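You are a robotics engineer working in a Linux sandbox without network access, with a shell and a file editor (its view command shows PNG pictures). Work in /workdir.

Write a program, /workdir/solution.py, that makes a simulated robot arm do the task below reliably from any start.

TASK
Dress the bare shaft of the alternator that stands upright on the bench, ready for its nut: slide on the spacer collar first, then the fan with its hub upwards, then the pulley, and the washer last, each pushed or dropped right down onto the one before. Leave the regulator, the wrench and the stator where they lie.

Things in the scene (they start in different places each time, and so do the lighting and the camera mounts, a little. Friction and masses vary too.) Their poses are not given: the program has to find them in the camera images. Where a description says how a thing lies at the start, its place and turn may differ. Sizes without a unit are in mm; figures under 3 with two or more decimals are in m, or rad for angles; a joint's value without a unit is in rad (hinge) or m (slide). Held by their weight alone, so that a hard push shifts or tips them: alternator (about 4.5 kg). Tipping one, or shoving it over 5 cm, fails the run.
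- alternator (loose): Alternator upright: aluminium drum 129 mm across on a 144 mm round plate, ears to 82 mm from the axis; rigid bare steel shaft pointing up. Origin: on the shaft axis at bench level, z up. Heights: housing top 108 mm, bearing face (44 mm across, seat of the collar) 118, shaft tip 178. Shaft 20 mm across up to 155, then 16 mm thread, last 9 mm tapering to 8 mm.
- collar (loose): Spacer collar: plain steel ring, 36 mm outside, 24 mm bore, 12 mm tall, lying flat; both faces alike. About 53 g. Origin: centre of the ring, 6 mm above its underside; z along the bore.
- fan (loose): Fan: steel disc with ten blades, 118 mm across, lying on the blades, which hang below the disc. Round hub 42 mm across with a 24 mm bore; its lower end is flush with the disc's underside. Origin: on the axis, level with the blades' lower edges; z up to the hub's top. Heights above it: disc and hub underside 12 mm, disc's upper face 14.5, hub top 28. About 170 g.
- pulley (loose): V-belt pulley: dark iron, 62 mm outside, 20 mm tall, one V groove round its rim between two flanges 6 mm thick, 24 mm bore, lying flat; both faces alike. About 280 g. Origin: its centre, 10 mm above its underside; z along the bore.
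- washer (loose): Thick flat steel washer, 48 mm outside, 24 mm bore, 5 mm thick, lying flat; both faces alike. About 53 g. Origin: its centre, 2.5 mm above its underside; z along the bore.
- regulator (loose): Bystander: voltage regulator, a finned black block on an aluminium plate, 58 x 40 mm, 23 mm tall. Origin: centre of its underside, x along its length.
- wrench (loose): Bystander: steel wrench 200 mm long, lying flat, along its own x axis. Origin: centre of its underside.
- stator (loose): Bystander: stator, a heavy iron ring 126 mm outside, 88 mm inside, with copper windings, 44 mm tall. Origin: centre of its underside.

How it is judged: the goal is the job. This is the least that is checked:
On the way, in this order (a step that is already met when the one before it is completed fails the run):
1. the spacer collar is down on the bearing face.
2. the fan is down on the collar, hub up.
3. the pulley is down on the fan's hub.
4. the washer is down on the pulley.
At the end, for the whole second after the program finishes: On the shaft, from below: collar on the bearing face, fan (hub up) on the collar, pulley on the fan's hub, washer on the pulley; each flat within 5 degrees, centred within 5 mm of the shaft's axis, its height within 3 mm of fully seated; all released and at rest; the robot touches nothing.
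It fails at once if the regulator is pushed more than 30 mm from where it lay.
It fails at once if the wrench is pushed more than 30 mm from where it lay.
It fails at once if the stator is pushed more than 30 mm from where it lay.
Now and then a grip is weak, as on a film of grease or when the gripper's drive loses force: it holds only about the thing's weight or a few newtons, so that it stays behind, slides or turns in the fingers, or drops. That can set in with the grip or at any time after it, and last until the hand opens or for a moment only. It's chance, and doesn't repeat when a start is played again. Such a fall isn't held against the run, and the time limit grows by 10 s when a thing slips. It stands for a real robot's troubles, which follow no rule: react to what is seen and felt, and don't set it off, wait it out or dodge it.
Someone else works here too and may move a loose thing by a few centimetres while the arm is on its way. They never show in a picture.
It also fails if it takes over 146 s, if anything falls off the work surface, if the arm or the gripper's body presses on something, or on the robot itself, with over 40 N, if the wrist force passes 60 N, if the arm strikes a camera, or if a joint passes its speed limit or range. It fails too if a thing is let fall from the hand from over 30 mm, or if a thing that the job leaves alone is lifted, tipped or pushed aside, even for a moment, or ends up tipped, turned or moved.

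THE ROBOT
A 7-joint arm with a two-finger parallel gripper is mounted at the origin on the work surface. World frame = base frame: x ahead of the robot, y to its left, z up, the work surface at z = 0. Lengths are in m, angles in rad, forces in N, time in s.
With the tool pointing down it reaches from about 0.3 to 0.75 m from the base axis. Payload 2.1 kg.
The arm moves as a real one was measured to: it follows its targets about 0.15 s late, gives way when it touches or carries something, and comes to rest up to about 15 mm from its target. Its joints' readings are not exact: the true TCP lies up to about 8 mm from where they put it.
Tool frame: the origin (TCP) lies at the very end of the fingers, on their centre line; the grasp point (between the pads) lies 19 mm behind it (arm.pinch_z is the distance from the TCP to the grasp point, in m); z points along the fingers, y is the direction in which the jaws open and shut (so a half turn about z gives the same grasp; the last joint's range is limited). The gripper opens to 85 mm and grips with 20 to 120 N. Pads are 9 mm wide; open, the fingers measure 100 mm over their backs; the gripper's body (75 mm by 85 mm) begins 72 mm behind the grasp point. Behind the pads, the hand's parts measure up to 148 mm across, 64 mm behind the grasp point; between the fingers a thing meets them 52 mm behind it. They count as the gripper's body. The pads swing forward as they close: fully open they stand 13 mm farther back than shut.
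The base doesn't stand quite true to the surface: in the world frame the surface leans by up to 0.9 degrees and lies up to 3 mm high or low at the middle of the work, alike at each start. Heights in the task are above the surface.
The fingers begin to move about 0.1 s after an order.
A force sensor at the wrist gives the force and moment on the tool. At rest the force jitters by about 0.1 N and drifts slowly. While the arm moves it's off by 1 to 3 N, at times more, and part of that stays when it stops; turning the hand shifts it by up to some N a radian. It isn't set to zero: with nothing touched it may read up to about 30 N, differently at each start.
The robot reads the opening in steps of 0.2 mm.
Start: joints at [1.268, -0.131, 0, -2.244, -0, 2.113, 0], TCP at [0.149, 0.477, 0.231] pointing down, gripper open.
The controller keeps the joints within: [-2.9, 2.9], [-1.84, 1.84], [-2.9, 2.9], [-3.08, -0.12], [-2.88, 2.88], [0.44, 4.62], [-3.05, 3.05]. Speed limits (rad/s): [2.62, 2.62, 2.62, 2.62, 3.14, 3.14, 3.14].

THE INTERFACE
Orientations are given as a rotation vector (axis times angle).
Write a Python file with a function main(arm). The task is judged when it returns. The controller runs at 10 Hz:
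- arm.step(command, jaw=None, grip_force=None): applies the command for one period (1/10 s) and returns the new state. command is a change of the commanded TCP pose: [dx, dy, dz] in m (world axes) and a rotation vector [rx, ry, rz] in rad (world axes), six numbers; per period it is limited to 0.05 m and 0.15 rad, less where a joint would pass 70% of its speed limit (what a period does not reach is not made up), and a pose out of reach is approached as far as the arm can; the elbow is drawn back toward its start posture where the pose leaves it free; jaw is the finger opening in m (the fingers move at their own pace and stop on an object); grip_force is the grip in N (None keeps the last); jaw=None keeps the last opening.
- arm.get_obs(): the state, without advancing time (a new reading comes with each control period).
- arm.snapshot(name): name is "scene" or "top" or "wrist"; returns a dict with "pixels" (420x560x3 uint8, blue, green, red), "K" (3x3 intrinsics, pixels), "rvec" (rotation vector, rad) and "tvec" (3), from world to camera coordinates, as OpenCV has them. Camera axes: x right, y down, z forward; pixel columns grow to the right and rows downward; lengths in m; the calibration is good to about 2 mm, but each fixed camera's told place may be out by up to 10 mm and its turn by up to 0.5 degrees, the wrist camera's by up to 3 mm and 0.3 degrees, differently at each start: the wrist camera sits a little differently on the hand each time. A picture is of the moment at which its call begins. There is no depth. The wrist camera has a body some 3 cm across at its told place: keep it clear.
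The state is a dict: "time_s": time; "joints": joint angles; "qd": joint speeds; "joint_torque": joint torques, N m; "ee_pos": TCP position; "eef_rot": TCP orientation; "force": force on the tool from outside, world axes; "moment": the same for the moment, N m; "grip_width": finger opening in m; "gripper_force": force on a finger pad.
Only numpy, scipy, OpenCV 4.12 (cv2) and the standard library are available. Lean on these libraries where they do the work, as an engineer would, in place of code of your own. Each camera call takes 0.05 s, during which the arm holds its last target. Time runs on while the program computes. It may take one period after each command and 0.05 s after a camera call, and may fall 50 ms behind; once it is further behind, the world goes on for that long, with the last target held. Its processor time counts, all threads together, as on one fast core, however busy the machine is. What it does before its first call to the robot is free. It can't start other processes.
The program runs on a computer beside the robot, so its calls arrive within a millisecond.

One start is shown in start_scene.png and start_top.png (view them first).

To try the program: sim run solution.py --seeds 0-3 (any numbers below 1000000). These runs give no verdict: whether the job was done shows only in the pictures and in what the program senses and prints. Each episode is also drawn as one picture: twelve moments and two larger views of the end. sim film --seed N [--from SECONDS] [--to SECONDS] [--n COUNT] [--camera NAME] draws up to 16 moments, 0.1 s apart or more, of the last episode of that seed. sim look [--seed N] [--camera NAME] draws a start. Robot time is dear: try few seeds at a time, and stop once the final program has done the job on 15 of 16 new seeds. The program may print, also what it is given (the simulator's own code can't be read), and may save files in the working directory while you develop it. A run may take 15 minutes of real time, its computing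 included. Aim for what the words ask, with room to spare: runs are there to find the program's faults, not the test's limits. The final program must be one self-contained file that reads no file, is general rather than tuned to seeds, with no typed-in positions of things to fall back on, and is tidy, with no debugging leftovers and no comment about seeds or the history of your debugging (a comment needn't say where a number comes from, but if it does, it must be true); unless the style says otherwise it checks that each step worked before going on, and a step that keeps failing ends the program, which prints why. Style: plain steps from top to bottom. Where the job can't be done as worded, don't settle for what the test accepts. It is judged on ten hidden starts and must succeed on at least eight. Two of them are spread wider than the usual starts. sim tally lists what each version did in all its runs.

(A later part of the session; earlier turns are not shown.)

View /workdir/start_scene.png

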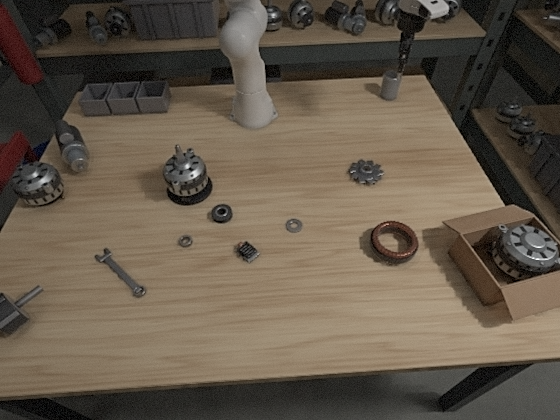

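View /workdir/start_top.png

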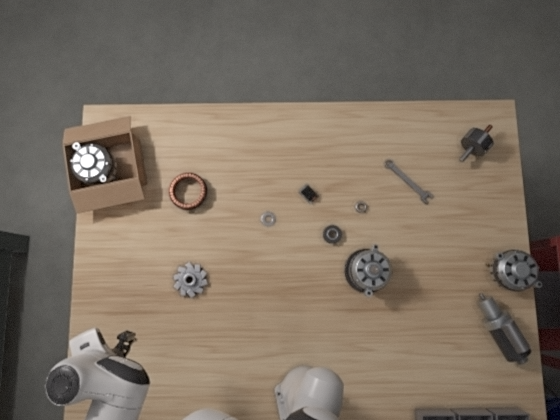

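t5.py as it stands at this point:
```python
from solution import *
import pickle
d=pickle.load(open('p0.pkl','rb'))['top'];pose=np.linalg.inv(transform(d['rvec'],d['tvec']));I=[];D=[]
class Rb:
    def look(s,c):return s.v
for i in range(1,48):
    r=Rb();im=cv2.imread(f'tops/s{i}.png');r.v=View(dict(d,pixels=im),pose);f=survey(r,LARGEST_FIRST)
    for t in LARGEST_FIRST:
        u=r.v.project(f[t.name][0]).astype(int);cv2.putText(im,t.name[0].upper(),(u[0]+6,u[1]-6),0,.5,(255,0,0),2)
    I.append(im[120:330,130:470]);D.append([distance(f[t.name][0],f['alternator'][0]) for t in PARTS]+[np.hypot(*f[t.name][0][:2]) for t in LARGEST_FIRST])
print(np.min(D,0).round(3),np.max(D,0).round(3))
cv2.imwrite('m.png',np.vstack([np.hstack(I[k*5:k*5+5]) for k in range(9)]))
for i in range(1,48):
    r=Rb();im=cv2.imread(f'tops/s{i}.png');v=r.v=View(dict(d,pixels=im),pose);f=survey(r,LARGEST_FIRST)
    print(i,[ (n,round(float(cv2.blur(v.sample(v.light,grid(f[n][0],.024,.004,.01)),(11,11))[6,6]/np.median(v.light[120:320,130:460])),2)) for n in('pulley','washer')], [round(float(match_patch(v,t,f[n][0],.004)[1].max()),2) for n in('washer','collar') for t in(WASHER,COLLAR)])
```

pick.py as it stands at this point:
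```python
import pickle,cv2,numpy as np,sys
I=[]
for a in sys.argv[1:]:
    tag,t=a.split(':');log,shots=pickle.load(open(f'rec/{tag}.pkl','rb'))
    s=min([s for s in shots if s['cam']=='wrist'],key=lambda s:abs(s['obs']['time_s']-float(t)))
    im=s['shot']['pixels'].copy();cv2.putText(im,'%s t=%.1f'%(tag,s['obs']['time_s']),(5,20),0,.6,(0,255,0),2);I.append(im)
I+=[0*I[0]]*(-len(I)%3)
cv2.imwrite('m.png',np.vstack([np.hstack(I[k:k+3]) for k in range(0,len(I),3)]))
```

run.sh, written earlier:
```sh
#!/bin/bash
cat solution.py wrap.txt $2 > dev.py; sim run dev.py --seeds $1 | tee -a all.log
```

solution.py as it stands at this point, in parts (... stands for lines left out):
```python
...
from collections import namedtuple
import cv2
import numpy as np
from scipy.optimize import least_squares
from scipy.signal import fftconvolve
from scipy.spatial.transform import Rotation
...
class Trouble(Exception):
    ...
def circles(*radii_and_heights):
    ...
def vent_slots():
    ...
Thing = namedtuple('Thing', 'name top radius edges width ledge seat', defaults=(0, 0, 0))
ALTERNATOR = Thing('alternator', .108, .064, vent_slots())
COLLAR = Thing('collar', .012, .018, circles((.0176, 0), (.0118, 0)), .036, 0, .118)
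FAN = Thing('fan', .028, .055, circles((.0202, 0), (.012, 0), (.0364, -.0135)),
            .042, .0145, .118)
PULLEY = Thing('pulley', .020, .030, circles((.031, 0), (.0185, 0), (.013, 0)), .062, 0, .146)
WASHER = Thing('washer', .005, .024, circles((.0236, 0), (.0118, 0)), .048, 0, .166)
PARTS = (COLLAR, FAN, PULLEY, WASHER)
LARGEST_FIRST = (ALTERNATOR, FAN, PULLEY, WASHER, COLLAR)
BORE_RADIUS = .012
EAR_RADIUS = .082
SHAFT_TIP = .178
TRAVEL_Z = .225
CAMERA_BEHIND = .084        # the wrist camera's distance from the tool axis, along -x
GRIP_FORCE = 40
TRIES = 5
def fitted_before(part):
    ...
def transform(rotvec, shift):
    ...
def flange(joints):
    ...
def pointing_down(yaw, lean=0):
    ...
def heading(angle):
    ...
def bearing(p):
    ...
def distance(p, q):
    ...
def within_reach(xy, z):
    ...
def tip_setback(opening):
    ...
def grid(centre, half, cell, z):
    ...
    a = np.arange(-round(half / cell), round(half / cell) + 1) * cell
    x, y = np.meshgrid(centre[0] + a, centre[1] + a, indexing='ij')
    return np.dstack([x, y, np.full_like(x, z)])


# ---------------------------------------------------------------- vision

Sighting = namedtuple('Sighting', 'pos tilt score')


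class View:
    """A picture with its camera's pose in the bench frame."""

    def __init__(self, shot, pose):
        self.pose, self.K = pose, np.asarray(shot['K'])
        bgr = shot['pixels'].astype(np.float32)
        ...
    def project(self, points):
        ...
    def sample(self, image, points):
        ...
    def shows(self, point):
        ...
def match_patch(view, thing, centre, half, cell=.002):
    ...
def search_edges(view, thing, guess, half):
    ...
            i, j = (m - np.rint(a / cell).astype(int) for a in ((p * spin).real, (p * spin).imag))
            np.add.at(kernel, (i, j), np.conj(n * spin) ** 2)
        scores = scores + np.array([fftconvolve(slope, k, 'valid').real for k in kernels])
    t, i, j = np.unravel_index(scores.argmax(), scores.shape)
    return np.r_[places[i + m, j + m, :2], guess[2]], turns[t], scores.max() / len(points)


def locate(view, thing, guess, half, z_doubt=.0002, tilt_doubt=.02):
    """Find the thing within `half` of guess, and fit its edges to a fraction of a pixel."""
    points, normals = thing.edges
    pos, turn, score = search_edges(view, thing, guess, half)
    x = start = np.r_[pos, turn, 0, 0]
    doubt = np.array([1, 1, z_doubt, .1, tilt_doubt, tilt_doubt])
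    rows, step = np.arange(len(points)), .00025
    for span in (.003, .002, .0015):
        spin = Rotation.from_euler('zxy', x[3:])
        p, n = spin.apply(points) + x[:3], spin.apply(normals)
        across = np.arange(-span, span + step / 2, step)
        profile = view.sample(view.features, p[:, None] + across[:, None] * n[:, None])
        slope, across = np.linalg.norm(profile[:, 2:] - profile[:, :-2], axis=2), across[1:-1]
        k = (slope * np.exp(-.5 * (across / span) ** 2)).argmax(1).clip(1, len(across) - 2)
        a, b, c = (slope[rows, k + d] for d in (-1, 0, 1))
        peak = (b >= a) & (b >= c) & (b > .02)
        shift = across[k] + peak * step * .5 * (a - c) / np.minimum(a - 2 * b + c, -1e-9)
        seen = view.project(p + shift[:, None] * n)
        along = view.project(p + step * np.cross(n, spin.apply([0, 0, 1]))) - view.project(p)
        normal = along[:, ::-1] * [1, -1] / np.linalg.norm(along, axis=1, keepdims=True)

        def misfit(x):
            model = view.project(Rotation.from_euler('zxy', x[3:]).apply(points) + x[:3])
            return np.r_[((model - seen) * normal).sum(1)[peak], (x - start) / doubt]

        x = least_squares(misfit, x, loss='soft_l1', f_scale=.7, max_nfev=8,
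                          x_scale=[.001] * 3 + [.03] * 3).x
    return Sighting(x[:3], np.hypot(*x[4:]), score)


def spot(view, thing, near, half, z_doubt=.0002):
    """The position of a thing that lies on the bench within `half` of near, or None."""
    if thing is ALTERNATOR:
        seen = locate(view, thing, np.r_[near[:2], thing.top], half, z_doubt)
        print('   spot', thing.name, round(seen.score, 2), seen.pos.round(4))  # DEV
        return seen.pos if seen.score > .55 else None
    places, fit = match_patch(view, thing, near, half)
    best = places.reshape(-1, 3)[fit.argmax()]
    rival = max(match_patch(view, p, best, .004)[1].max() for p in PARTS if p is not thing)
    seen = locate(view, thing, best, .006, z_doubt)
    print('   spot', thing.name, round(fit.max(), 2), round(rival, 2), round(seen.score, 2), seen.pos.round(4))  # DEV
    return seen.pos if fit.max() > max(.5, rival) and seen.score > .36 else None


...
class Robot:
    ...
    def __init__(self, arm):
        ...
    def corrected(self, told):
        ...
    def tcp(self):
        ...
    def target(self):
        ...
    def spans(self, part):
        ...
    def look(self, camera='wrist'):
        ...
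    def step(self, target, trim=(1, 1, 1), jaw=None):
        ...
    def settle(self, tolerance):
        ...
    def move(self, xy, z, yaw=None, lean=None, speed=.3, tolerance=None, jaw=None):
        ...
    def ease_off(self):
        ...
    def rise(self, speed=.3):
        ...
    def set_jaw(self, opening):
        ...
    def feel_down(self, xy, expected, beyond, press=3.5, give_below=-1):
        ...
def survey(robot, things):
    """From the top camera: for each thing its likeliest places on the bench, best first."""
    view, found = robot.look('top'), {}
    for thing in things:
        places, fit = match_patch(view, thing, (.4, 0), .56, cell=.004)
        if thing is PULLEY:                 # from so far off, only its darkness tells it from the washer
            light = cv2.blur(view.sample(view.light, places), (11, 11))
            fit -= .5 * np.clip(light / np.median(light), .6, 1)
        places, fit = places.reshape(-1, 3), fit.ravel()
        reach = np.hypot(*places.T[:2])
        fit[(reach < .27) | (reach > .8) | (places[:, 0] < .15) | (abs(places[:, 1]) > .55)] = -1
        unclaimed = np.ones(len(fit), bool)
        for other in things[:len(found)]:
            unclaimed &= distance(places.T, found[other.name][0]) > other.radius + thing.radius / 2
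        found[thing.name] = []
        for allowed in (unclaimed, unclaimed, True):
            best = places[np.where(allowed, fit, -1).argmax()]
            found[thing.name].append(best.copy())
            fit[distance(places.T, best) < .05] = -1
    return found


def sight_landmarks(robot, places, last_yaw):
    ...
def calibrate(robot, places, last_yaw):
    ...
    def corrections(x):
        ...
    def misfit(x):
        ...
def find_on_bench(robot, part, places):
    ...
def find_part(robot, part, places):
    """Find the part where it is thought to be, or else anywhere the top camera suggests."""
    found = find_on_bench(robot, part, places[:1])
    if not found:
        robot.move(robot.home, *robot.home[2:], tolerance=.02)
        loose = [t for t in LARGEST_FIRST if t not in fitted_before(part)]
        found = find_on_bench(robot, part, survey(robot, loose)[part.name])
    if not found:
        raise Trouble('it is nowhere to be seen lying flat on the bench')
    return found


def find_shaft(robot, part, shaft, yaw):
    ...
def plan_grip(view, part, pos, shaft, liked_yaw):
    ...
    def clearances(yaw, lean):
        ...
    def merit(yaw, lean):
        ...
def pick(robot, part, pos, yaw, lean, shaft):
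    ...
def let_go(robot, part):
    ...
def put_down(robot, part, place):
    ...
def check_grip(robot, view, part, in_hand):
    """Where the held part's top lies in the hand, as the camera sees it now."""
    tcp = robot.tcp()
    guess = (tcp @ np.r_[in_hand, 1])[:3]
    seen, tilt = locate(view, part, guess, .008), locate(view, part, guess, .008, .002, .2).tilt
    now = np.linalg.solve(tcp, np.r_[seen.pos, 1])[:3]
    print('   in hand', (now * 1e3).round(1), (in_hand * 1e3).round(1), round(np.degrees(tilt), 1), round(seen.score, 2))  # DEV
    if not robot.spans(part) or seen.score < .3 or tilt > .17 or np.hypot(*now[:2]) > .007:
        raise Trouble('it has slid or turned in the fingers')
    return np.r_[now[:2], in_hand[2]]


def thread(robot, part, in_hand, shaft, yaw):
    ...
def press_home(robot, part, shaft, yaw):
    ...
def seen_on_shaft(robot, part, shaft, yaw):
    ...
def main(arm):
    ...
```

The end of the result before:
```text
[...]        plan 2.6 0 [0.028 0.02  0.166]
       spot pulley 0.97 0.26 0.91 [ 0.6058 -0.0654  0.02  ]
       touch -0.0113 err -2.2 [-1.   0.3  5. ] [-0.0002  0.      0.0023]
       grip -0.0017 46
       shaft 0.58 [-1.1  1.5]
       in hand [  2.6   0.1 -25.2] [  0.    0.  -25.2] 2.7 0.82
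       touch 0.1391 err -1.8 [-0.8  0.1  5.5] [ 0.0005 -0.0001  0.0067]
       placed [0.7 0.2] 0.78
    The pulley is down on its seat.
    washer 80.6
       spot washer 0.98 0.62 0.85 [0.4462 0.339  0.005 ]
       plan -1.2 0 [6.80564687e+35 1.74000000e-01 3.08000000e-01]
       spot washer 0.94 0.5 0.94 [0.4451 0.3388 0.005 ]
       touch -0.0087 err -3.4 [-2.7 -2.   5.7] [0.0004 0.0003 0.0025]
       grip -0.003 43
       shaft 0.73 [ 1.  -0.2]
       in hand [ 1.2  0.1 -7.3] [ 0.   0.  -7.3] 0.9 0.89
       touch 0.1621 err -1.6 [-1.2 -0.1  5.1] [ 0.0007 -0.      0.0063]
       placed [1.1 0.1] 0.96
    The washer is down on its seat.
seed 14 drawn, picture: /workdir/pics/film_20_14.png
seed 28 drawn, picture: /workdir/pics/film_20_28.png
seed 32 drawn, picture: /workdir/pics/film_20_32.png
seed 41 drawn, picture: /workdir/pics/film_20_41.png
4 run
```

```bash
cd /workdir; cat > an3.py <<'E'
import pickle,glob
from solution import *
np.set_printoptions(suppress=True,precision=1,linewidth=220)
Z=dict(collar=-.0129,fan=-.0151,pulley=-.025,washer=-.0073);res={p.name:[] for p in PARTS}
for f in sorted(glob.glob('rec/*.pkl')):
    log,shots=pickle.load(open(f,'rb'))
    for s in shots:
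        o=s['obs']
        if o['gripper_force']<15 or s['tcp'][2,3]<.221: continue
        p=min(PARTS,key=lambda p:abs(p.width-.003-o['grip_width']));v=View(s['shot'],s['pose']);g=(s['tcp']@[0,0,Z[p.name],1])[:3]
        a=locate(v,p,g,.008,1e-5,.003);b=locate(v,p,g,.008,.002,.2);c=locate(v,p,g,.008,1e-5,.2);d=locate(v,p,g,.008)
        res[p.name].append([np.degrees(b.tilt),np.degrees(c.tilt),np.linalg.solve(s['tcp'],np.r_[a.pos,1])[0]*1e3,np.linalg.solve(s['tcp'],np.r_[d.pos,1])[0]*1e3,a.score*10])
for n,r in res.items():print(n);print(np.array(r).T)
d=pickle.load(open('p0.pkl','rb'))['top'];pose=np.linalg.inv(transform(d['rvec'],d['tvec']))
class Rb:
    def look(s,c):return s.v
for i in range(1,48):
    r=Rb();v=r.v=View(dict(d,pixels=cv2.imread(f'tops/s{i}.png')),pose);f=survey(r,LARGEST_FIRST)
    L=lambda p:cv2.blur(v.sample(v.light,grid(p,.024,.004,.01)),(11,11))[6,6]/np.median(v.light[120:320,130:460])
    x=[(round(float(match_patch(v,COLLAR,p,.004)[1].max()),2),round(float(L(p)),2)) for p in f['collar'][:2]]
    if x[0][0]-x[1][0]<.15:print(i,x)
s=pickle.load(open('rec/7.0995.pkl','rb'))[1][0];v=r.v=View(s['shot'],s['pose']);f=survey(r,LARGEST_FIRST)
print([(round(float(match_patch(v,COLLAR,p,.004)[1].max()),2),round(float(L(p)),2)) for p in f['collar'][:2]])
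E
python3 an3.py
```

```text
collar
[[ 1.8  4.5  3.5  2.6 15.7  4.1  4.7  3.6  2.2  4.6  3.3  2.3  3.6  1.8  9.2  2.6  0.8]
 [ 0.1  5.9  2.8  1.8 17.2  3.6  2.3  3.2  0.8  2.6  1.5  1.4  1.9  0.9  4.9  2.1  0.7]
 [ 0.3 -0.7  0.4  0.  -4.4  0.3 -1.1 -2.  -0.3 -0.2  0.2  0.3 -0.1 -4.6  1.7 -0.7  0.6]
 [ 0.3 -0.7  0.5  0.1 -4.9  0.1 -1.2 -1.9 -0.3 -0.3 -0.   0.2 -0.1 -4.6  1.6 -0.7  0.5]
 [ 8.   8.1  7.9  8.   7.1  7.9  8.   7.   7.9  8.2  7.7  8.1  8.   7.3  5.7  7.3  8.5]]
fan
[[ 2.3  2.7  1.   1.9  0.3  2.9  1.2  0.6  0.6  1.6  1.2]
 [ 2.7  2.7  0.7  2.1  1.5  3.2  0.9  2.2  2.2  3.1  1.5]
 [-0.4 -0.1 -0.1 -0.1 -1.4 -0.6 -1.   1.  -0.1 -0.4  0.8]
 [-0.5 -0.  -0.2 -0.4 -1.5 -1.6 -1.3  0.1 -0.2 -0.6  0.8]
 [ 5.4  6.2  5.7  6.   4.9  5.5  6.4  6.3  5.9  4.8  6.2]]
pulley
[[ 2.9  2.6  5.7  5.8  1.3  1.9  4.5  3.2  1.5  4.1  1.7]
 [ 3.3  2.5  5.   5.5  2.1  1.6  1.   2.4  1.4  4.5  3. ]
 [ 0.9 -0.2  0.8  1.4 -0.1  1.8 -0.5  2.8 -1.1 -1.   5. ]
 [ 1.   0.2  0.7  1.1 -0.1  1.7 -0.5  2.7 -1.1 -1.2  5. ]
 [ 8.   8.2  8.1  8.2  8.   8.   8.3  8.1  8.2  7.9  8.2]]
washer
[[ 2.7  1.8  4.2  1.   3.   0.7  1.2  0.9  1.   1.8  2. ]
 [ 3.   2.6  4.1  1.2  2.8  2.2  1.9  1.4  1.4  2.6  1.3]
 [-0.7 -0.1  0.8  0.4 -1.6 -0.2 -2.3  1.3 -1.8 -0.4  0.1]
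 [-0.7 -0.   0.5  0.4 -2.  -0.3 -2.3  1.2 -1.9 -0.7  0.2]
 [ 8.5  8.6  8.7  9.   8.6  8.2  8.4  8.9  8.7  8.7  8.9]]
3 [(0.71, 0.85), (0.56, 0.48)]
6 [(0.7, 0.73), (0.61, 0.62)]
13 [(0.72, 0.86), (0.6, 0.63)]
17 [(0.69, 0.98), (0.55, 0.56)]
21 [(0.68, 0.91), (0.62, 0.56)]
25 [(0.72, 0.89), (0.58, 0.59)]
29 [(0.7, 0.81), (0.58, 0.54)]
34 [(0.62, 0.85), (0.59, 0.63)]
35 [(0.7, 0.88), (0.57, 0.66)]
38 [(0.69, 0.84), (0.56, 0.55)]
40 [(0.63, 0.8), (0.5, 0.65)]
41 [(0.55, 0.82), (0.53, 0.59)]
42 [(0.7, 0.77), (0.59, 0.6)]
[(0.53, 0.58), (0.55, 0.82)]
```

```bash
cd /workdir; python3 - <<'E'
s=open('solution.py').read()
def rep(a,b):
    global s
    assert s.count(a)==1,a
    s=s.replace(a,b)
rep("""        if thing is PULLEY:                 # from so far off, only its darkness tells it from the washer
            light = cv2.blur(view.sample(view.light, places), (11, 11))
            fit -= .5 * np.clip(light / np.median(light), .6, 1)
""","""        light = cv2.blur(view.sample(view.light, places), (11, 11))
        light /= np.median(light)
        if thing is PULLEY:                 # darker than the washer, which is nearly its size
            fit -= .5 * np.clip(light, .6, 1)
        if thing is COLLAR:                 # lighter than the regulator
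            fit += .5 * np.clip(light, .5, .8)
""")
rep("z_doubt=.0002, tilt_doubt=.02","z_doubt=KNOWN, tilt_doubt=.02")
rep("half, z_doubt=.0002):","half, z_doubt=KNOWN):")
rep("Sighting = namedtuple('Sighting', 'pos tilt score')\n","Sighting = namedtuple('Sighting', 'pos tilt score')\nKNOWN = 1e-5                # the doubt in a height that a fit is not to change\n")
rep("    seen, tilt = locate(view, part, guess, .008), locate(view, part, guess, .008, .002, .2).tilt\n","    seen = locate(view, part, guess, .008)\n    tilt = locate(view, part, guess, .008, tilt_doubt=.2).tilt\n")
rep("tilt > .17","tilt > .19")
rep("find_on_bench(robot, part, places[:1])","find_on_bench(robot, part, places[:2])")
open('solution.py','w').write(s)
E
python3 t5.py >/dev/null; sed "s/PLAN/collar=(.01,.19),fan=(.01,.2),pulley=(.25,1),washer=(.01,.195)/" inj.txt > i1.txt; ./run.sh 27,23 i1.txt | grep -v "spot alt"
```

View /workdir/m.png

```text
seed 27: ran (115.72 s, 0.42 s of it while the program computed)
  peaks (forces smoothed over 0.04 s; joint_speed as a share of its limit): {'wrist_N': 22.09, 'joint_speed': 0.46}; upsets: ['collar was moved 32 mm at 4.9 s']
  printed:
    REC 4.5398
       spot collar 0.86 0.66 0.86 [ 0.5531 -0.174   0.0043]
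       spot collar 0.78 0.61 0.93 [ 0.5244 -0.1516  0.0054]
       spot pulley 0.96 0.35 0.88 [0.5829 0.0796 0.0122]
       spot washer 0.91 0.71 0.91 [ 0.462   0.0711 -0.0048]
       spot collar 0.86 0.65 0.88 [ 0.5277 -0.1517  0.0071]
       spot collar 0.79 0.61 0.93 [ 0.525  -0.1482  0.0074]
       cal 10 [-0.01 -0.03 -0.16 -0.29  1.44 -0.48  0.55 -0.   -0.16 -0.01] [-0.4 -0.6 -0.5] [0.04 0.5 ] 1.3 aside [0.4 0.5 0.3 0.1 0.1]
    collar 11.5
       spot collar 0.78 0.61 0.92 [ 0.5221 -0.1367  0.012 ]
       plan 0.7 0 [0.072 0.025 0.17 ]
       spot collar 0.73 0.59 0.95 [ 0.5222 -0.1371  0.012 ]
       touch -0.0016 err 1.2 [-3.3 -0.1  7.3] [ 0.0006 -0.001   0.0038]
       grip -0.0022 43
       shaft 0.87 [ 0. -0.]
       in hand [ -0.4   0.1 -12.9] [  0.    0.  -12.9] 0.9 0.84
       INJECT collar [ 0.68  -0.149  0.187] 0.001
    collar: it slipped out of the fingers.
       at 25.6 [ 0.682 -0.149  0.166  1.384  0.   ]
       placed [-0.4  0.4] 0.61
       touch 0.1303 err 0.7 [-1.2  0.4  8.1] [0.0001 0.     0.0099]
    The collar is down on its seat.
    fan 34.4
       spot fan 0.89 -0.22 0.64 [0.4863 0.33   0.028 ]
       plan 1.2 0 [1.    0.393 0.371]
       spot fan 0.81 -0.18 0.68 [0.4867 0.3287 0.028 ]
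       touch 0.0104 err -0.2 [-1.4 -1.   7.9] [ 0.0007 -0.0003  0.0028]
       grip -0.003 40
       shaft 0.86 [ 0.1 -0. ]
       in hand [  1.9   0.3 -14.8] [  0.    0.  -14.8] 3.0 0.6
       INJECT fan [ 0.678 -0.15   0.198] 0.004
    fan: it slipped out of the fingers.
       at 49.5 [ 0.681 -0.151  0.177  1.384  0.   ]
       placed [-0.7  0.9] 0.62
       touch 0.1463 err 0.8 [-1.5  0.2  7.9] [0.     0.     0.0097]
    The fan is down on its seat.
    pulley 57.5
       spot pulley 0.98 0.29 0.92 [0.5811 0.0934 0.02  ]
       plan 1.2 0 [0.032 0.126 0.123]
       spot pulley 0.96 0.31 0.93 [0.581  0.0932 0.02  ]
       touch -0.0089 err 0.1 [-1.2 -0.1  4.4] [ 0.0004 -0.0001  0.0035]
       grip -0.0024 49
       INJECT pulley [0.588 0.079 0.223] 0.247
    pulley: it slipped out of the fingers.
       at 68.0 [ 0.69  -0.053  0.225  1.383  0.   ]
    pulley 68.7
       spot pulley 0.55 0.44 0.29 [0.5992 0.0067 0.02  ]
       spot pulley 0.98 0.31 0.52 [0.7322 0.1028 0.02  ]
       plan 0.0 0 [0.11  0.099 0.16 ]
       spot pulley 0.96 0.28 0.53 [0.7318 0.1029 0.02  ]
       touch -0.0094 err -0.4 [-0.9  0.3  3.7] [ 0.0006 -0.      0.0054]
       grip -0.0015 46
       shaft 0.62 [-1.6  1.2]
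       in hand [ -0.9   0.7 -25.3] [  0.    0.  -25.3] 1.5 0.56
       touch 0.1419 err 1.1 [-0.7 -0.   5.2] [0.0002 0.     0.0071]
       placed [1.4 0.5] 0.43
    The pulley is down on its seat.
    washer 92.9
       spot washer 0.95 0.64 0.91 [0.4601 0.0865 0.005 ]
       plan 1.2 0 [0.089 0.172 0.201]
       spot washer 0.91 0.54 0.96 [0.4603 0.086  0.005 ]
       touch -0.0047 err 0.5 [-2.5 -0.6  7.2] [ 0.0007 -0.      0.0029]
       grip -0.0039 42
       shaft 0.44 [1.6 1. ]
       in hand [-1.5  0.4 -7.1] [ 0.   0.  -7.1] 5.7 0.85
       INJECT washer [ 0.679 -0.146  0.195] 0.004
    washer: it slipped out of the fingers.
       at 106.8 [ 0.682 -0.148  0.172  1.384  0.   ]
       placed [-1.2  2.8] 0.94
       touch 0.1713 err 0.8 [-1.3  0.3  7.6] [ 0.0004 -0.0001  0.0089]
    The washer is down on its seat.
seed 23: ran (145.1 s, 0.5 s of it while the program computed)
  peaks (forces smoothed over 0.04 s; joint_speed as a share of its limit): {'wrist_N': 19.38, 'joint_speed': 0.57}; upsets: ['collar was moved 27 mm at 4.7 s']
  printed:
    REC 20.3492
       spot washer 0.96 0.73 0.8 [ 0.4645 -0.0521  0.0036]
       spot collar 0.9 0.7 0.82 [ 0.4475 -0.203   0.0098]
       spot collar 0.84 0.66 0.9 [ 0.4685 -0.1797  0.0119]
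       spot washer 0.94 0.68 0.91 [ 0.4674 -0.0446  0.0032]
       spot collar 0.85 0.64 0.88 [ 0.4735 -0.1767  0.0159]
       spot pulley 0.97 0.43 0.85 [0.6845 0.1131 0.0119]
       spot washer 0.97 0.73 0.82 [ 0.4691 -0.0486  0.0003]
       spot collar 0.92 0.66 0.82 [ 0.4733 -0.1811  0.0099]
       spot washer 0.96 0.68 0.9 [ 0.4665 -0.0399  0.0021]
       spot collar 0.86 0.57 0.91 [ 0.4737 -0.1734  0.0159]
       cal 15 [-0.01 -0.04 -0.2  -0.56  1.38 -0.44  0.49  0.18 -0.07 -0.01] [ 0.9 -1.3 -0.4] [0.21 0.34] 0.1 aside [0.9 0.5 0.4 0.3 0.1]
    collar 11.1
       spot collar 0.87 0.64 0.87 [ 0.4632 -0.1639  0.012 ]
       plan 0.6 0.35 [0.033 0.018 0.134]
       spot collar 0.83 0.56 0.92 [ 0.4616 -0.1646  0.012 ]
       touch -0.0029 err -0.1 [-2.5  0.8  4.7] [0.0002 0.0002 0.0037]
       grip -0.0024 41
    collar: it lay too close to the alternator for an upright grip.
       at 21.1 [ 0.431 -0.172  0.225  0.26   0.35 ]
       touch -0.0009 err -0.9 [-2.1  0.9  5.1] [0.0004 0.0001 0.0037]
    collar 27.2
       spot collar 0.89 0.63 0.88 [ 0.4271 -0.1784  0.012 ]
       plan 0.7 0 [0.07  0.027 0.172]
       spot collar 0.82 0.6 0.93 [ 0.427  -0.1786  0.012 ]
       touch -0.0042 err -1.4 [-2.8  1.3  8.3] [ 0.0004 -0.0003  0.0036]
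       grip -0.0022 43
       shaft 0.93 [-0.1 -0.1]
       in hand [  1.1   0.1 -12.8] [  0.    0.  -12.8] 2.1 0.82
       INJECT collar [ 0.567 -0.136  0.189] 0.001
    collar: it slipped out of the fingers.
       at 40.4 [ 0.567 -0.136  0.169  1.367  0.   ]
       placed [0.3 1.1] 0.62
       touch 0.1274 err -2.1 [-1.3  0.2  7.2] [-0.0001 -0.0006  0.0082]
    The collar is down on its seat.
    fan 49.4
       spot fan 0.89 -0.15 0.62 [0.3801 0.264  0.028 ]
       plan 1.2 0 [1.    0.315 0.294]
       spot fan 0.84 -0.12 0.69 [0.3801 0.2638 0.028 ]
       touch 0.0089 err -1.7 [-0.6 -0.3  3.9] [0.0003 0.0002 0.0025]
       grip -0.0019 41
       shaft 0.94 [ 0.  -0.1]
       in hand [  1.1  -0.  -14.9] [  0.    0.  -14.9] 0.8 0.57
       INJECT fan [ 0.567 -0.135  0.196] 0.001
    fan: it slipped out of the fingers.
       at 63.9 [ 0.568 -0.137  0.175  1.367  0.   ]
       placed [ 0.4 -0.3] 0.57
       touch 0.1434 err -2.1 [-1.8  0.1  8. ] [-0.0002  0.      0.0092]
    The fan is down on its seat.
    pulley 72.5
       spot pulley 0.98 0.34 0.9 [0.6762 0.1233 0.02  ]
       plan 1.2 0 [0.096 0.155 0.147]
       spot pulley 0.97 0.36 0.92 [0.676  0.1232 0.02  ]
       touch -0.0113 err -2.3 [-0.4 -0.1  3.7] [-0.0002 -0.      0.0023]
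       grip -0.0031 46
       INJECT pulley [0.667 0.081 0.219] 0.238
    pulley: it slipped out of the fingers.
       at 83.4 [ 0.587 -0.05   0.225  1.367  0.   ]
    pulley 84.1
       spot pulley 0.65 0.88 0.41 [ 0.47   -0.0422  0.02  ]
       spot pulley 0.68 0.97 0.39 [ 0.462  -0.0403  0.02  ]
       spot pulley 0.53 0.51 0.33 [0.6302 0.004  0.02  ]
       spot pulley 0.69 0.94 0.4 [ 0.464  -0.0441  0.02  ]
    pulley: it is nowhere to be seen lying flat on the bench.
       at 95.3 [ 0.545 -0.152  0.225 -0.272  0.   ]
       placed [ 0.2 -1.7] 0.5
    pulley 102.8
       spot pulley 0.72 0.8 0.42 [ 0.468  -0.0457  0.02  ]
       spot pulley 0.68 0.97 0.39 [ 0.4619 -0.0404  0.02  ]
       spot pulley 0.53 0.5 0.3 [0.6301 0.     0.02  ]
       spot pulley 0.69 0.94 0.4 [ 0.464  -0.0441  0.02  ]
    pulley: it is nowhere to be seen lying flat on the bench.
       at 113.2 [ 0.545 -0.156  0.225 -0.279  0.   ]
    pulley 113.6
       spot pulley 0.63 0.53 0.19 [ 0.4636 -0.043   0.02  ]
       spot pulley 0.68 0.97 0.39 [ 0.4622 -0.0407  0.02  ]
       spot pulley 0.53 0.51 0.3 [ 0.6405 -0.0009  0.02  ]
       spot pulley 0.69 0.94 0.4 [ 0.464  -0.0445  0.02  ]
    pulley: it is nowhere to be seen lying flat on the bench.
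       at 125.5 [ 0.545 -0.152  0.225 -0.272  0.   ]
       placed [ 0.1 -2.1] 0.48
    pulley 133.0
       spot pulley 0.72 0.8 0.42 [ 0.4685 -0.0453  0.02  ]
       spot pulley 0.68 0.97 0.39 [ 0.4628 -0.0398  0.02  ]
       spot pulley 0.53 0.5 0.32 [0.631  0.0012 0.02  ]
       spot pulley 0.69 0.94 0.4 [ 0.464  -0.0441  0.02  ]
    pulley: it is nowhere to be seen lying flat on the bench.
       at 143.4 [ 0.545 -0.156  0.225 -0.279  0.   ]
    Stopped: the pulley could not be fitted in 5 tries.
seed 23 drawn, picture: /workdir/pics/film_22_23.png
seed 27 drawn, picture: /workdir/pics/film_22_27.png
2 run
```

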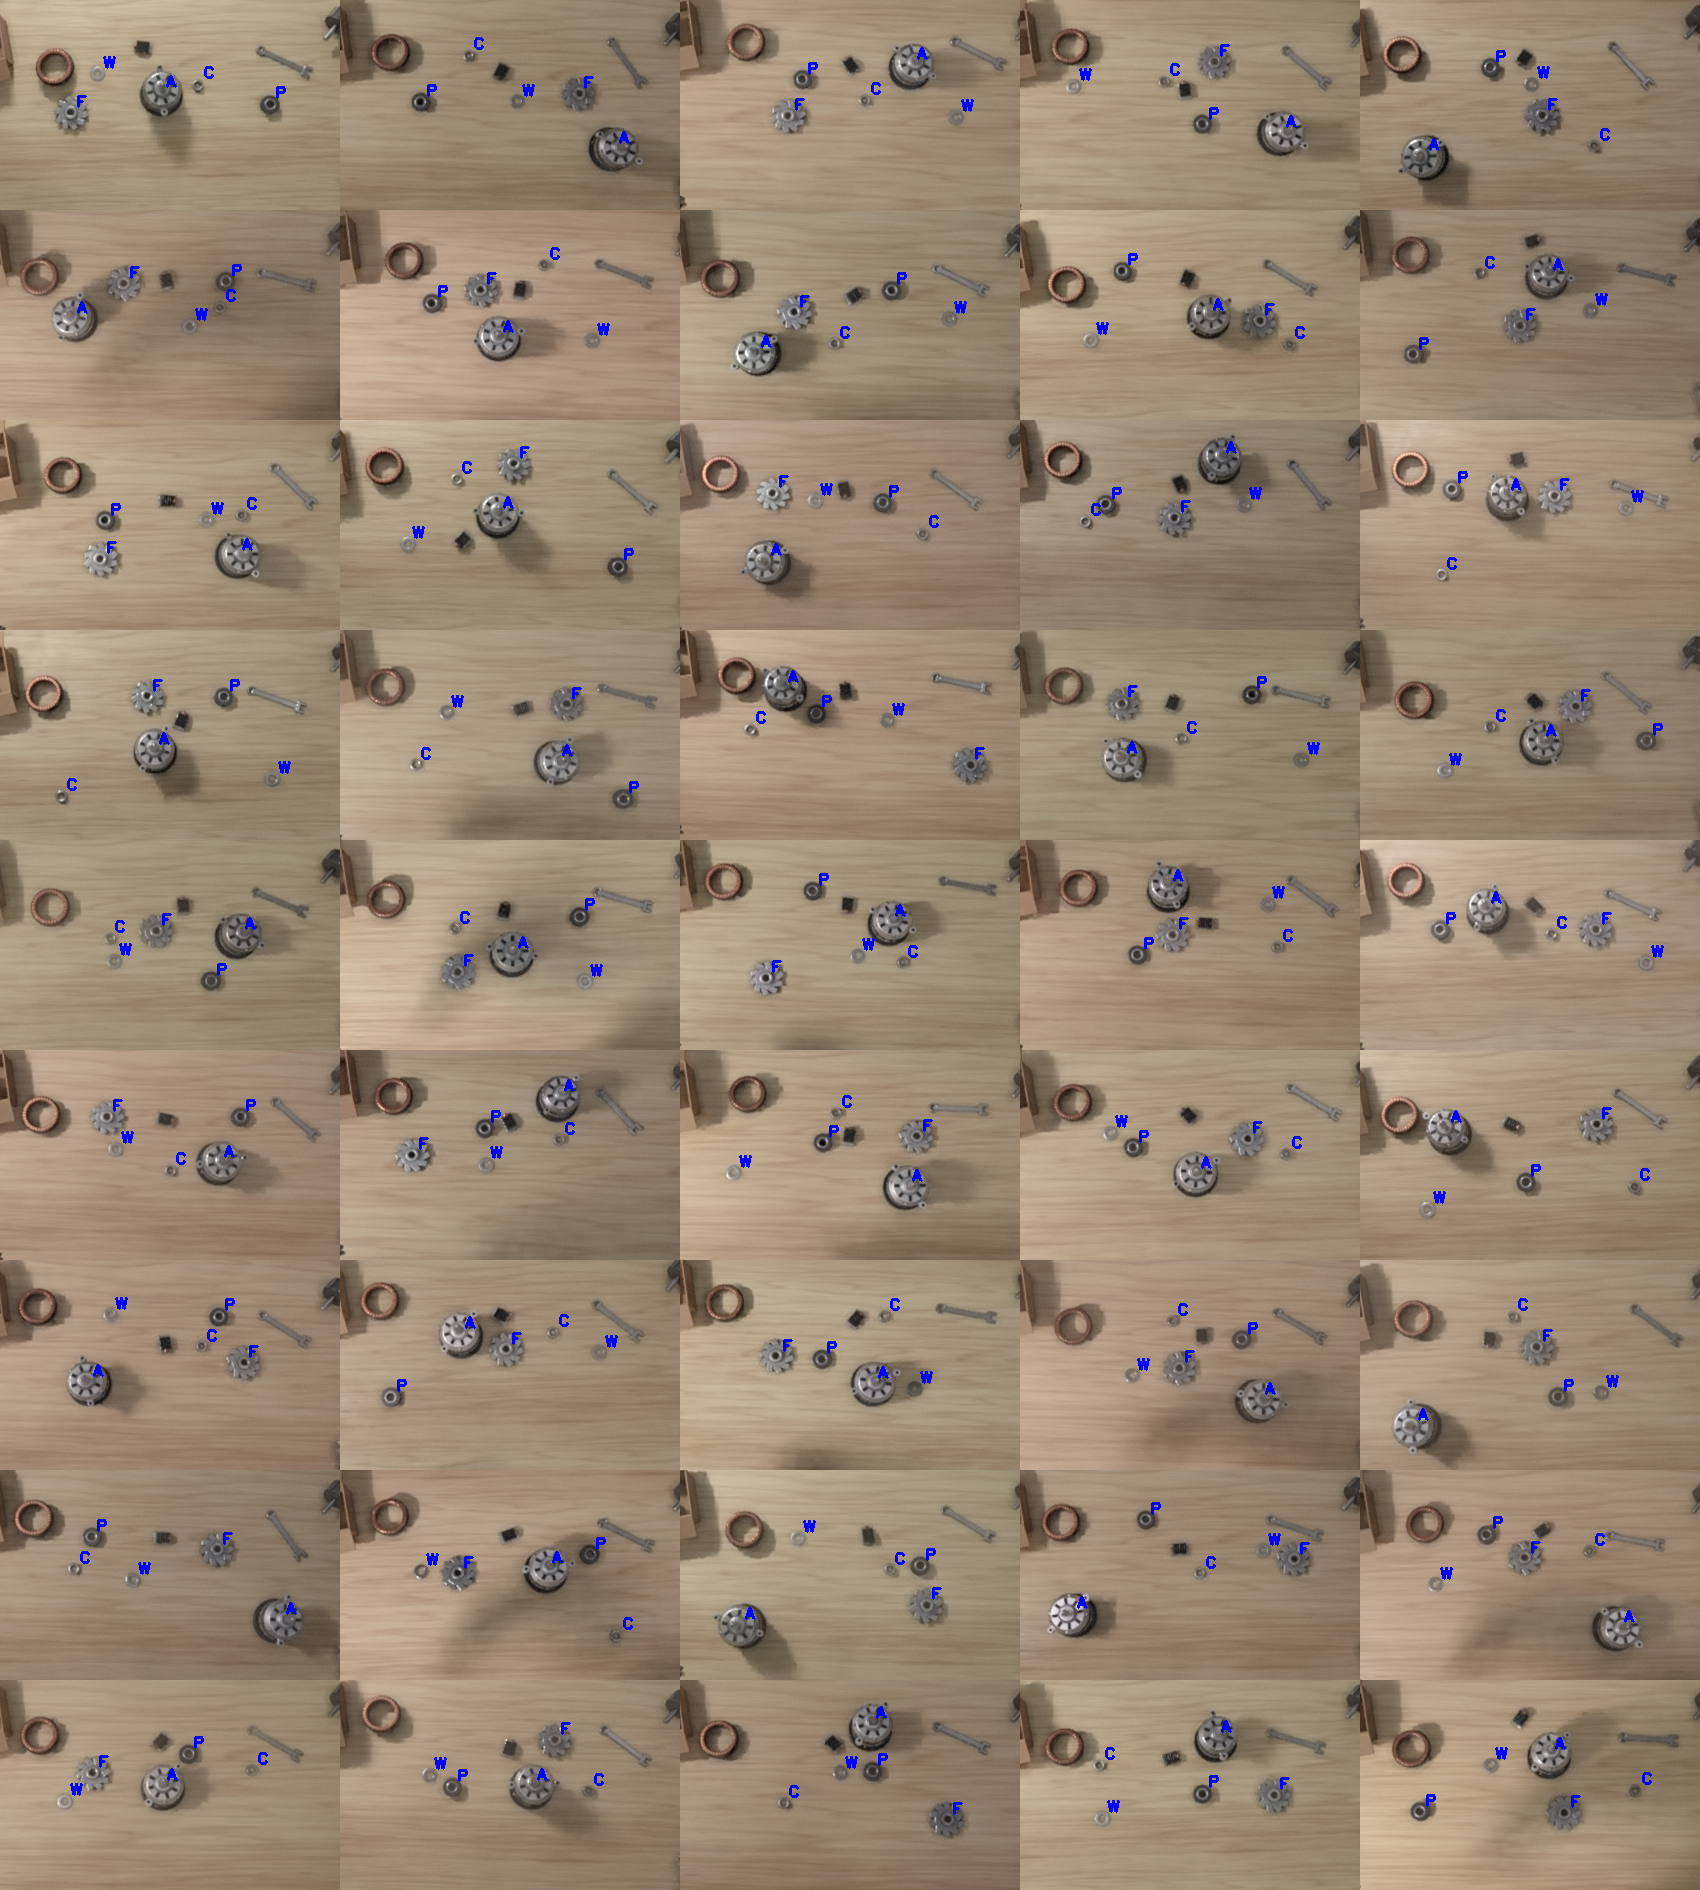

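```bash
cd /workdir; python3 pick.py 20.3492:85 20.3492:93 20.3492:96 4.5398:69.5 4.5398:75 4.5398:104
```

View /workdir/m.png

View /workdir/pics/film_22_23.png

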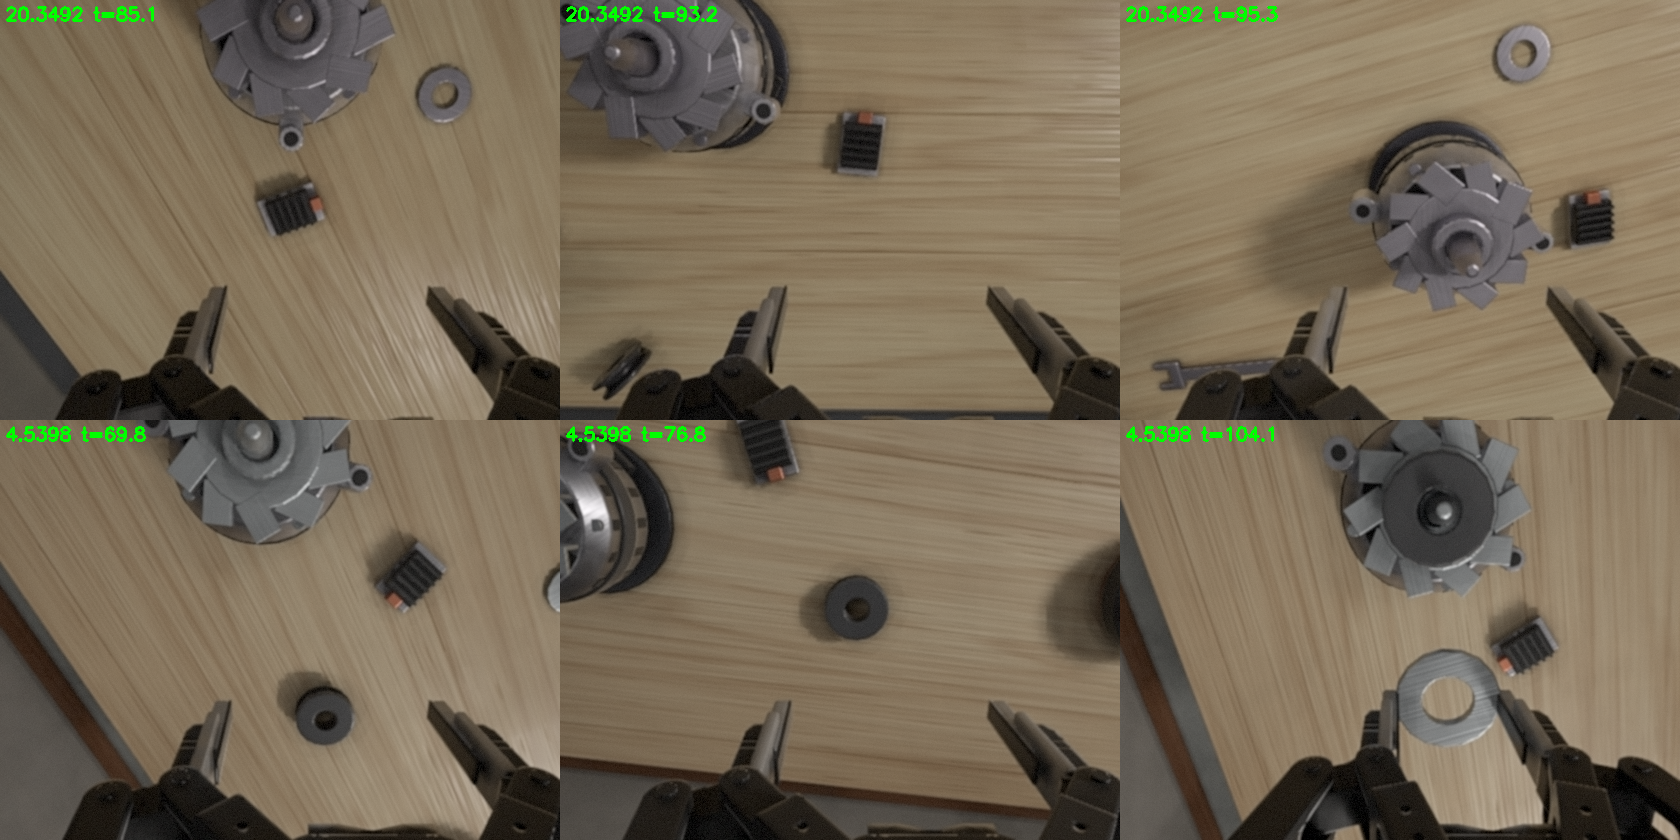

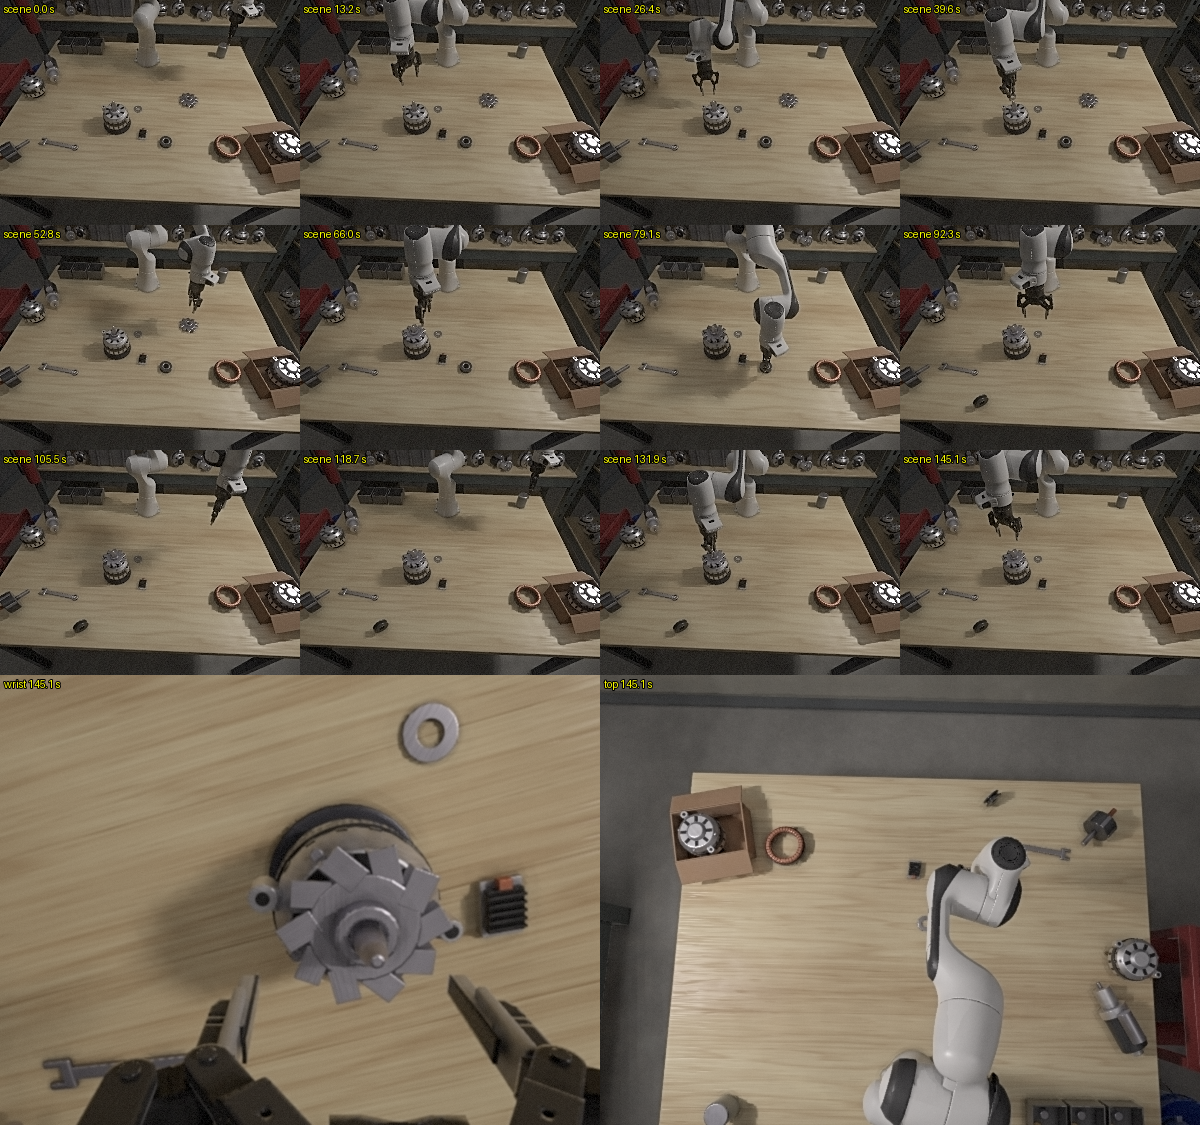

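```bash
cd /workdir; cat > an4.py <<'E'
import pickle,glob
from solution import *
np.set_printoptions(suppress=True,precision=2,linewidth=220)
A=[];B=[]
for f in sorted(glob.glob('rec/*.pkl')):
    log,shots=pickle.load(open(f,'rb'))
    k=[s for s in shots if s['obs']['gripper_force']>15 and .042<s['obs']['grip_width']<.048 and s['tcp'][2,3]>.221]
    if not k: continue
    s=k[-1];v=View(s['shot'],s['pose']);c=(s['tcp']@[-.084,0,0,1])[:2]
    l=shots[-1];v2=View(l['shot'],l['pose'])
    A.append([locate(v,WASHER,np.r_[c,.171],.012).score,locate(v2,WASHER,np.r_[c,.171],.012).score]+[locate(v,PULLEY._replace(edges=circles((.031,0),(.0185,0),(r,0))),np.r_[c,.166],.012).score for r in(.013,.0125,.012)])
print(np.array(A).T)
E
python3 an4.py; sed -n '/^def find_on_bench/,$p' solution.py | grep -v "# DEV"
```

```text
[[0.55 0.51 0.57 0.55 0.5  0.36 0.54 0.53 0.54 0.51 0.52 0.54]
 [0.93 0.95 0.96 0.94 0.9  0.93 0.96 0.9  0.94 0.9  0.91 0.95]
 [0.8  0.83 0.81 0.82 0.71 0.47 0.73 0.83 0.75 0.7  0.68 0.74]
 [0.71 0.77 0.79 0.74 0.69 0.48 0.67 0.78 0.72 0.65 0.61 0.72]
 [0.73 0.72 0.76 0.72 0.67 0.44 0.65 0.73 0.66 0.6  0.61 0.67]]
def find_on_bench(robot, part, places):
    """Look down on each likely place until the part is seen; returns the view and its position."""
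    for place in places:
        for _ in range(2):
            yaw = bearing(place) + np.clip(robot.target[3] - bearing(robot.target), -1.2, 1.2)
            robot.move(place[:2] + .03 * heading(yaw), TRAVEL_Z, yaw, 0, tolerance=.01, jaw=.085)
            view = robot.look()
            pos = spot(view, part, place, .12)
            if pos is None:
                break
            if distance(pos, place) < .05:
                return view, pos
            place = pos                     # far from the picture's middle: look again from above
    return None


def find_part(robot, part, places):
    """Find the part where it is thought to be, or else anywhere the top camera suggests."""
    found = find_on_bench(robot, part, places[:2])
    if not found:
        robot.move(robot.home, *robot.home[2:], tolerance=.02)
        loose = [t for t in LARGEST_FIRST if t not in fitted_before(part)]
        found = find_on_bench(robot, part, survey(robot, loose)[part.name])
    if not found:
        raise Trouble('it is nowhere to be seen lying flat on the bench')
    return found


def find_shaft(robot, part, shaft, yaw):
    """Bring the camera over the shaft; returns the view and the shaft's place.

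    That comes from the housing's slots or, once the fan covers them, from the topmost part.
    """
    robot.move(shaft + CAMERA_BEHIND * heading(yaw), TRAVEL_Z, yaw, 0, tolerance=.004)
    view = robot.look()
    if FAN not in fitted_before(part):
        seen = locate(view, ALTERNATOR, np.r_[shaft, ALTERNATOR.top], .06)
        play = 0
    else:
        below = fitted_before(part)[-1]
        seen = locate(view, below, np.r_[shaft, below.seat + below.top], .06)
        play = .004
    if seen.score < .33:
        raise Trouble('the shaft is not to be seen')
    return view, seen.pos[:2] if distance(seen.pos, shaft) > play else shaft


# ---------------------------------------------------------------- handling a part

def plan_grip(view, part, pos, shaft, liked_yaw):
    """Choose the hand's yaw and lean, and a clear place on the bench to put the part if need be."""
    cell, half = .002, .13
    places = grid(pos, half, cell, .01)
    away = distance(places.T, pos).T
    wood, light = view.sample(view.wood, places), view.sample(view.light, places)
    taken = (wood < .5) | (wood > 2.2) | (light < .3 * np.median(light))
    taken &= away > part.radius + .008
    taken = cv2.morphologyEx(np.uint8(taken), cv2.MORPH_OPEN, np.ones((2, 2), np.uint8))
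    room = cv2.distanceTransform(1 - taken, cv2.DIST_L2, 5) * cell

    def clearances(yaw, lean):
        """Of the fingertips from anything; of the hand and its camera from the alternator."""
        ahead, across = heading(yaw), heading(yaw + np.pi / 2)
        tips = np.outer([-1, 1], across) * (part.width / 2 + .012)
        fingers = room[tuple(np.rint((tips + half) / cell).astype(int).T)].min() - .008
        x, y = np.abs([ahead, across] @ (shaft - pos[:2] + .085 * np.sin(lean) * ahead))
        hand = min(np.hypot(max(x - a, 0), max(y - b, 0)) for a, b in ((.038, .043), (.02, .074)))
        camera = distance(pos[:2] - CAMERA_BEHIND * ahead - .023 * across, shaft)
        return np.array([1 if part is FAN else fingers, hand - EAR_RADIUS, camera - .06])

    def merit(yaw, lean):
        gaps = clearances(yaw, lean)
        return np.minimum(gaps, .025).sum() + 4 * min(*gaps, .004) - .002 * abs(yaw - liked_yaw)

    for lean in (0, .35):
        yaw = max(bearing(pos) + np.arange(-2.7, 2.71, .1), key=lambda yaw: merit(yaw, lean))
        if clearances(yaw, lean)[1] > 0:
            break
    spare = (4 * np.minimum(room, part.radius + .02) - away
             + 4 * np.minimum(distance(places.T, shaft).T, .15))
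    return yaw, lean, places.reshape(-1, 3)[spare.argmax()]


def pick(robot, part, pos, yaw, lean, shaft):
    """Grip the part low down and lift it. Returns where its top lies in the hand."""
    opening = part.width + .012
    robot.move(pos, TRAVEL_Z, yaw, lean, jaw=opening)
    robot.move(pos, part.top + .03, tolerance=.004)
    seen = spot(robot.look(), part, pos, .05)
    if seen is None or distance(seen, pos) > .012:
        raise Trouble('it has been moved')

    # Land the fingertips beside it. They swing down as they close, and the hand, pushed
    # up by that, creeps outwards: so aim a little short.
    expected = part.ledge - tip_setback(opening)
    touch = robot.feel_down(seen[:2] - .002 * heading(bearing(seen)), expected, .012)
    if touch is None or touch > expected + .012:
        raise Trouble('the fingers did not land beside it')
    landed = robot.target
    for _ in range(3):
        for s in (.25, .5, .75, 1):
            robot.step(landed + [0, 0, .0024 * s, 0, 0], trim=(0, 0, 0), jaw=opening - .016 * s)
        robot.set_jaw(0)
        if not robot.spans(part):
            raise Trouble('the fingers did not close on it')
        if robot.obs['gripper_force'] > GRIP_FORCE / 2:
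            break
        print(f'{part.name}: the grip feels weak, gripping again.')
        robot.set_jaw(opening)
    else:
        raise Trouble('the grip stays weak')
    robot.held = part
    in_hand = np.array([0, 0, robot.tcp()[2, 3] - (touch - expected) - part.top])

    near = distance(pos, shaft) < part.radius + .13
    swerve = .03 * heading(bearing(pos[:2] - shaft)) if near else 0
    robot.move(robot.target[:2] + swerve, TRAVEL_Z, speed=.15 if near else .25)
    return in_hand


def let_go(robot, part):
    robot.held = None
    robot.set_jaw(part.width + .016)
    robot.rise()


def put_down(robot, part, place):
    """Lay the held part on the bench."""
    robot.rise(speed=.08)
    robot.move(place, TRAVEL_Z)
    robot.move(place, part.ledge + .05, tolerance=.01)
    robot.feel_down(place, part.ledge, .012)
    let_go(robot, part)


def check_grip(robot, view, part, in_hand):
    """Where the held part's top lies in the hand, as the camera sees it now."""
    tcp = robot.tcp()
    guess = (tcp @ np.r_[in_hand, 1])[:3]
    seen = locate(view, part, guess, .008)
    tilt = locate(view, part, guess, .008, tilt_doubt=.2).tilt
    now = np.linalg.solve(tcp, np.r_[seen.pos, 1])[:3]
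    if not robot.spans(part) or seen.score < .3 or tilt > .19 or np.hypot(*now[:2]) > .007:
        raise Trouble('it has slid or turned in the fingers')
    return np.r_[now[:2], in_hand[2]]


def thread(robot, part, in_hand, shaft, yaw):
    """Slide the held part down the shaft and let go. Returns whether it was felt to be seated."""
    offset = pointing_down(yaw).apply(in_hand)
    xy, seated = shaft - offset[:2], part.seat + part.top - offset[2]
    travel = SHAFT_TIP - part.seat - part.ledge           # from entering the bore to the seat
    robot.move(xy, TRAVEL_Z - .005, tolerance=.004)
    touch = robot.feel_down(xy, seated, .007, press=5, give_below=seated + travel + .003)
    if touch is None:
        raise Trouble('it met no seat')
    if touch - seated > min(travel - .006, .022):
        raise Trouble('it stuck on the shaft')
    let_go(robot, part)
    return abs(touch - seated) < .0035


def press_home(robot, part, shaft, yaw):
    """Push on the part's top with a finger each side of the shaft. Returns whether it is seated."""
    opening = .028
    expected = part.seat + part.top - tip_setback(opening)
    robot.move(shaft, TRAVEL_Z - .005, yaw, tolerance=.004, jaw=opening)
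    touch = robot.feel_down(shaft, expected, .007, press=7)
    robot.set_jaw(opening + .02)
    robot.rise()
    return touch is not None and abs(touch - expected) < .005


def seen_on_shaft(robot, part, shaft, yaw):
    """Whether the camera sees the part round the shaft."""
    robot.move(shaft + .07 * heading(yaw), TRAVEL_Z, yaw, 0, tolerance=.01, jaw=.085)
    seen = locate(robot.look(), part, np.r_[shaft, part.seat + part.top], .012)
    return distance(seen.pos, shaft) < .006 and seen.score > .33


# ---------------------------------------------------------------- the job

def main(arm):
    robot = Robot(arm)

    # Find everything roughly from above, then calibrate the arm and the wrist camera on it.
    places = survey(robot, LARGEST_FIRST)
    outward = bearing(places[ALTERNATOR.name][0])
    shaft_yaw = outward + (1.6 if outward < 0 else -1.6)    # side-on, which needs least reach
    for _ in range(2):
        shaft = calibrate(robot, places, shaft_yaw)
        if shaft is not None:
            break
    else:
        print('Stopped: the wrist camera gets no consistent view of the alternator.')
        return

    for part in PARTS:
        likely = places[part.name]
        for _ in range(TRIES):
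            try:
                # Pick the part up.
                view, pos = find_part(robot, part, likely)
                yaw, lean, spare = plan_grip(view, part, pos, shaft, robot.target[3])
                in_hand = pick(robot, part, pos, yaw, lean, shaft)
                if lean:
                    raise Trouble('it lay too close to the alternator for an upright grip')

                # Look at the shaft and at the part in the hand, then slide the part on.
                view, shaft = find_shaft(robot, part, shaft, shaft_yaw)
                in_hand = check_grip(robot, view, part, in_hand)
                seated = thread(robot, part, in_hand, shaft, shaft_yaw)
                if not seated and not press_home(robot, part, shaft, shaft_yaw):
                    raise Trouble('it is not down on its seat')
                if not seen_on_shaft(robot, part, shaft, shaft_yaw):
                    raise Trouble('it is not round the shaft')
                break
            except Trouble as why:
                print(f'{part.name}: {why}.')

            # Start afresh: lay the part down, or if it has fallen, see where it went.
            try:
                if robot.held:
                    put_down(robot, part, spare)
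            except Trouble as why:
                print(f'{part.name}: {why}.')
            likely = [robot.target]
            let_go(robot, part)
            if (distance(robot.target, shaft) < .03 and seen_on_shaft(robot, part, shaft, shaft_yaw)
                    and press_home(robot, part, shaft, shaft_yaw)):
                break
        else:
            print(f'Stopped: the {part.name} could not be fitted in {TRIES} tries.')
            return
        print(f'The {part.name} is down on its seat.')
```

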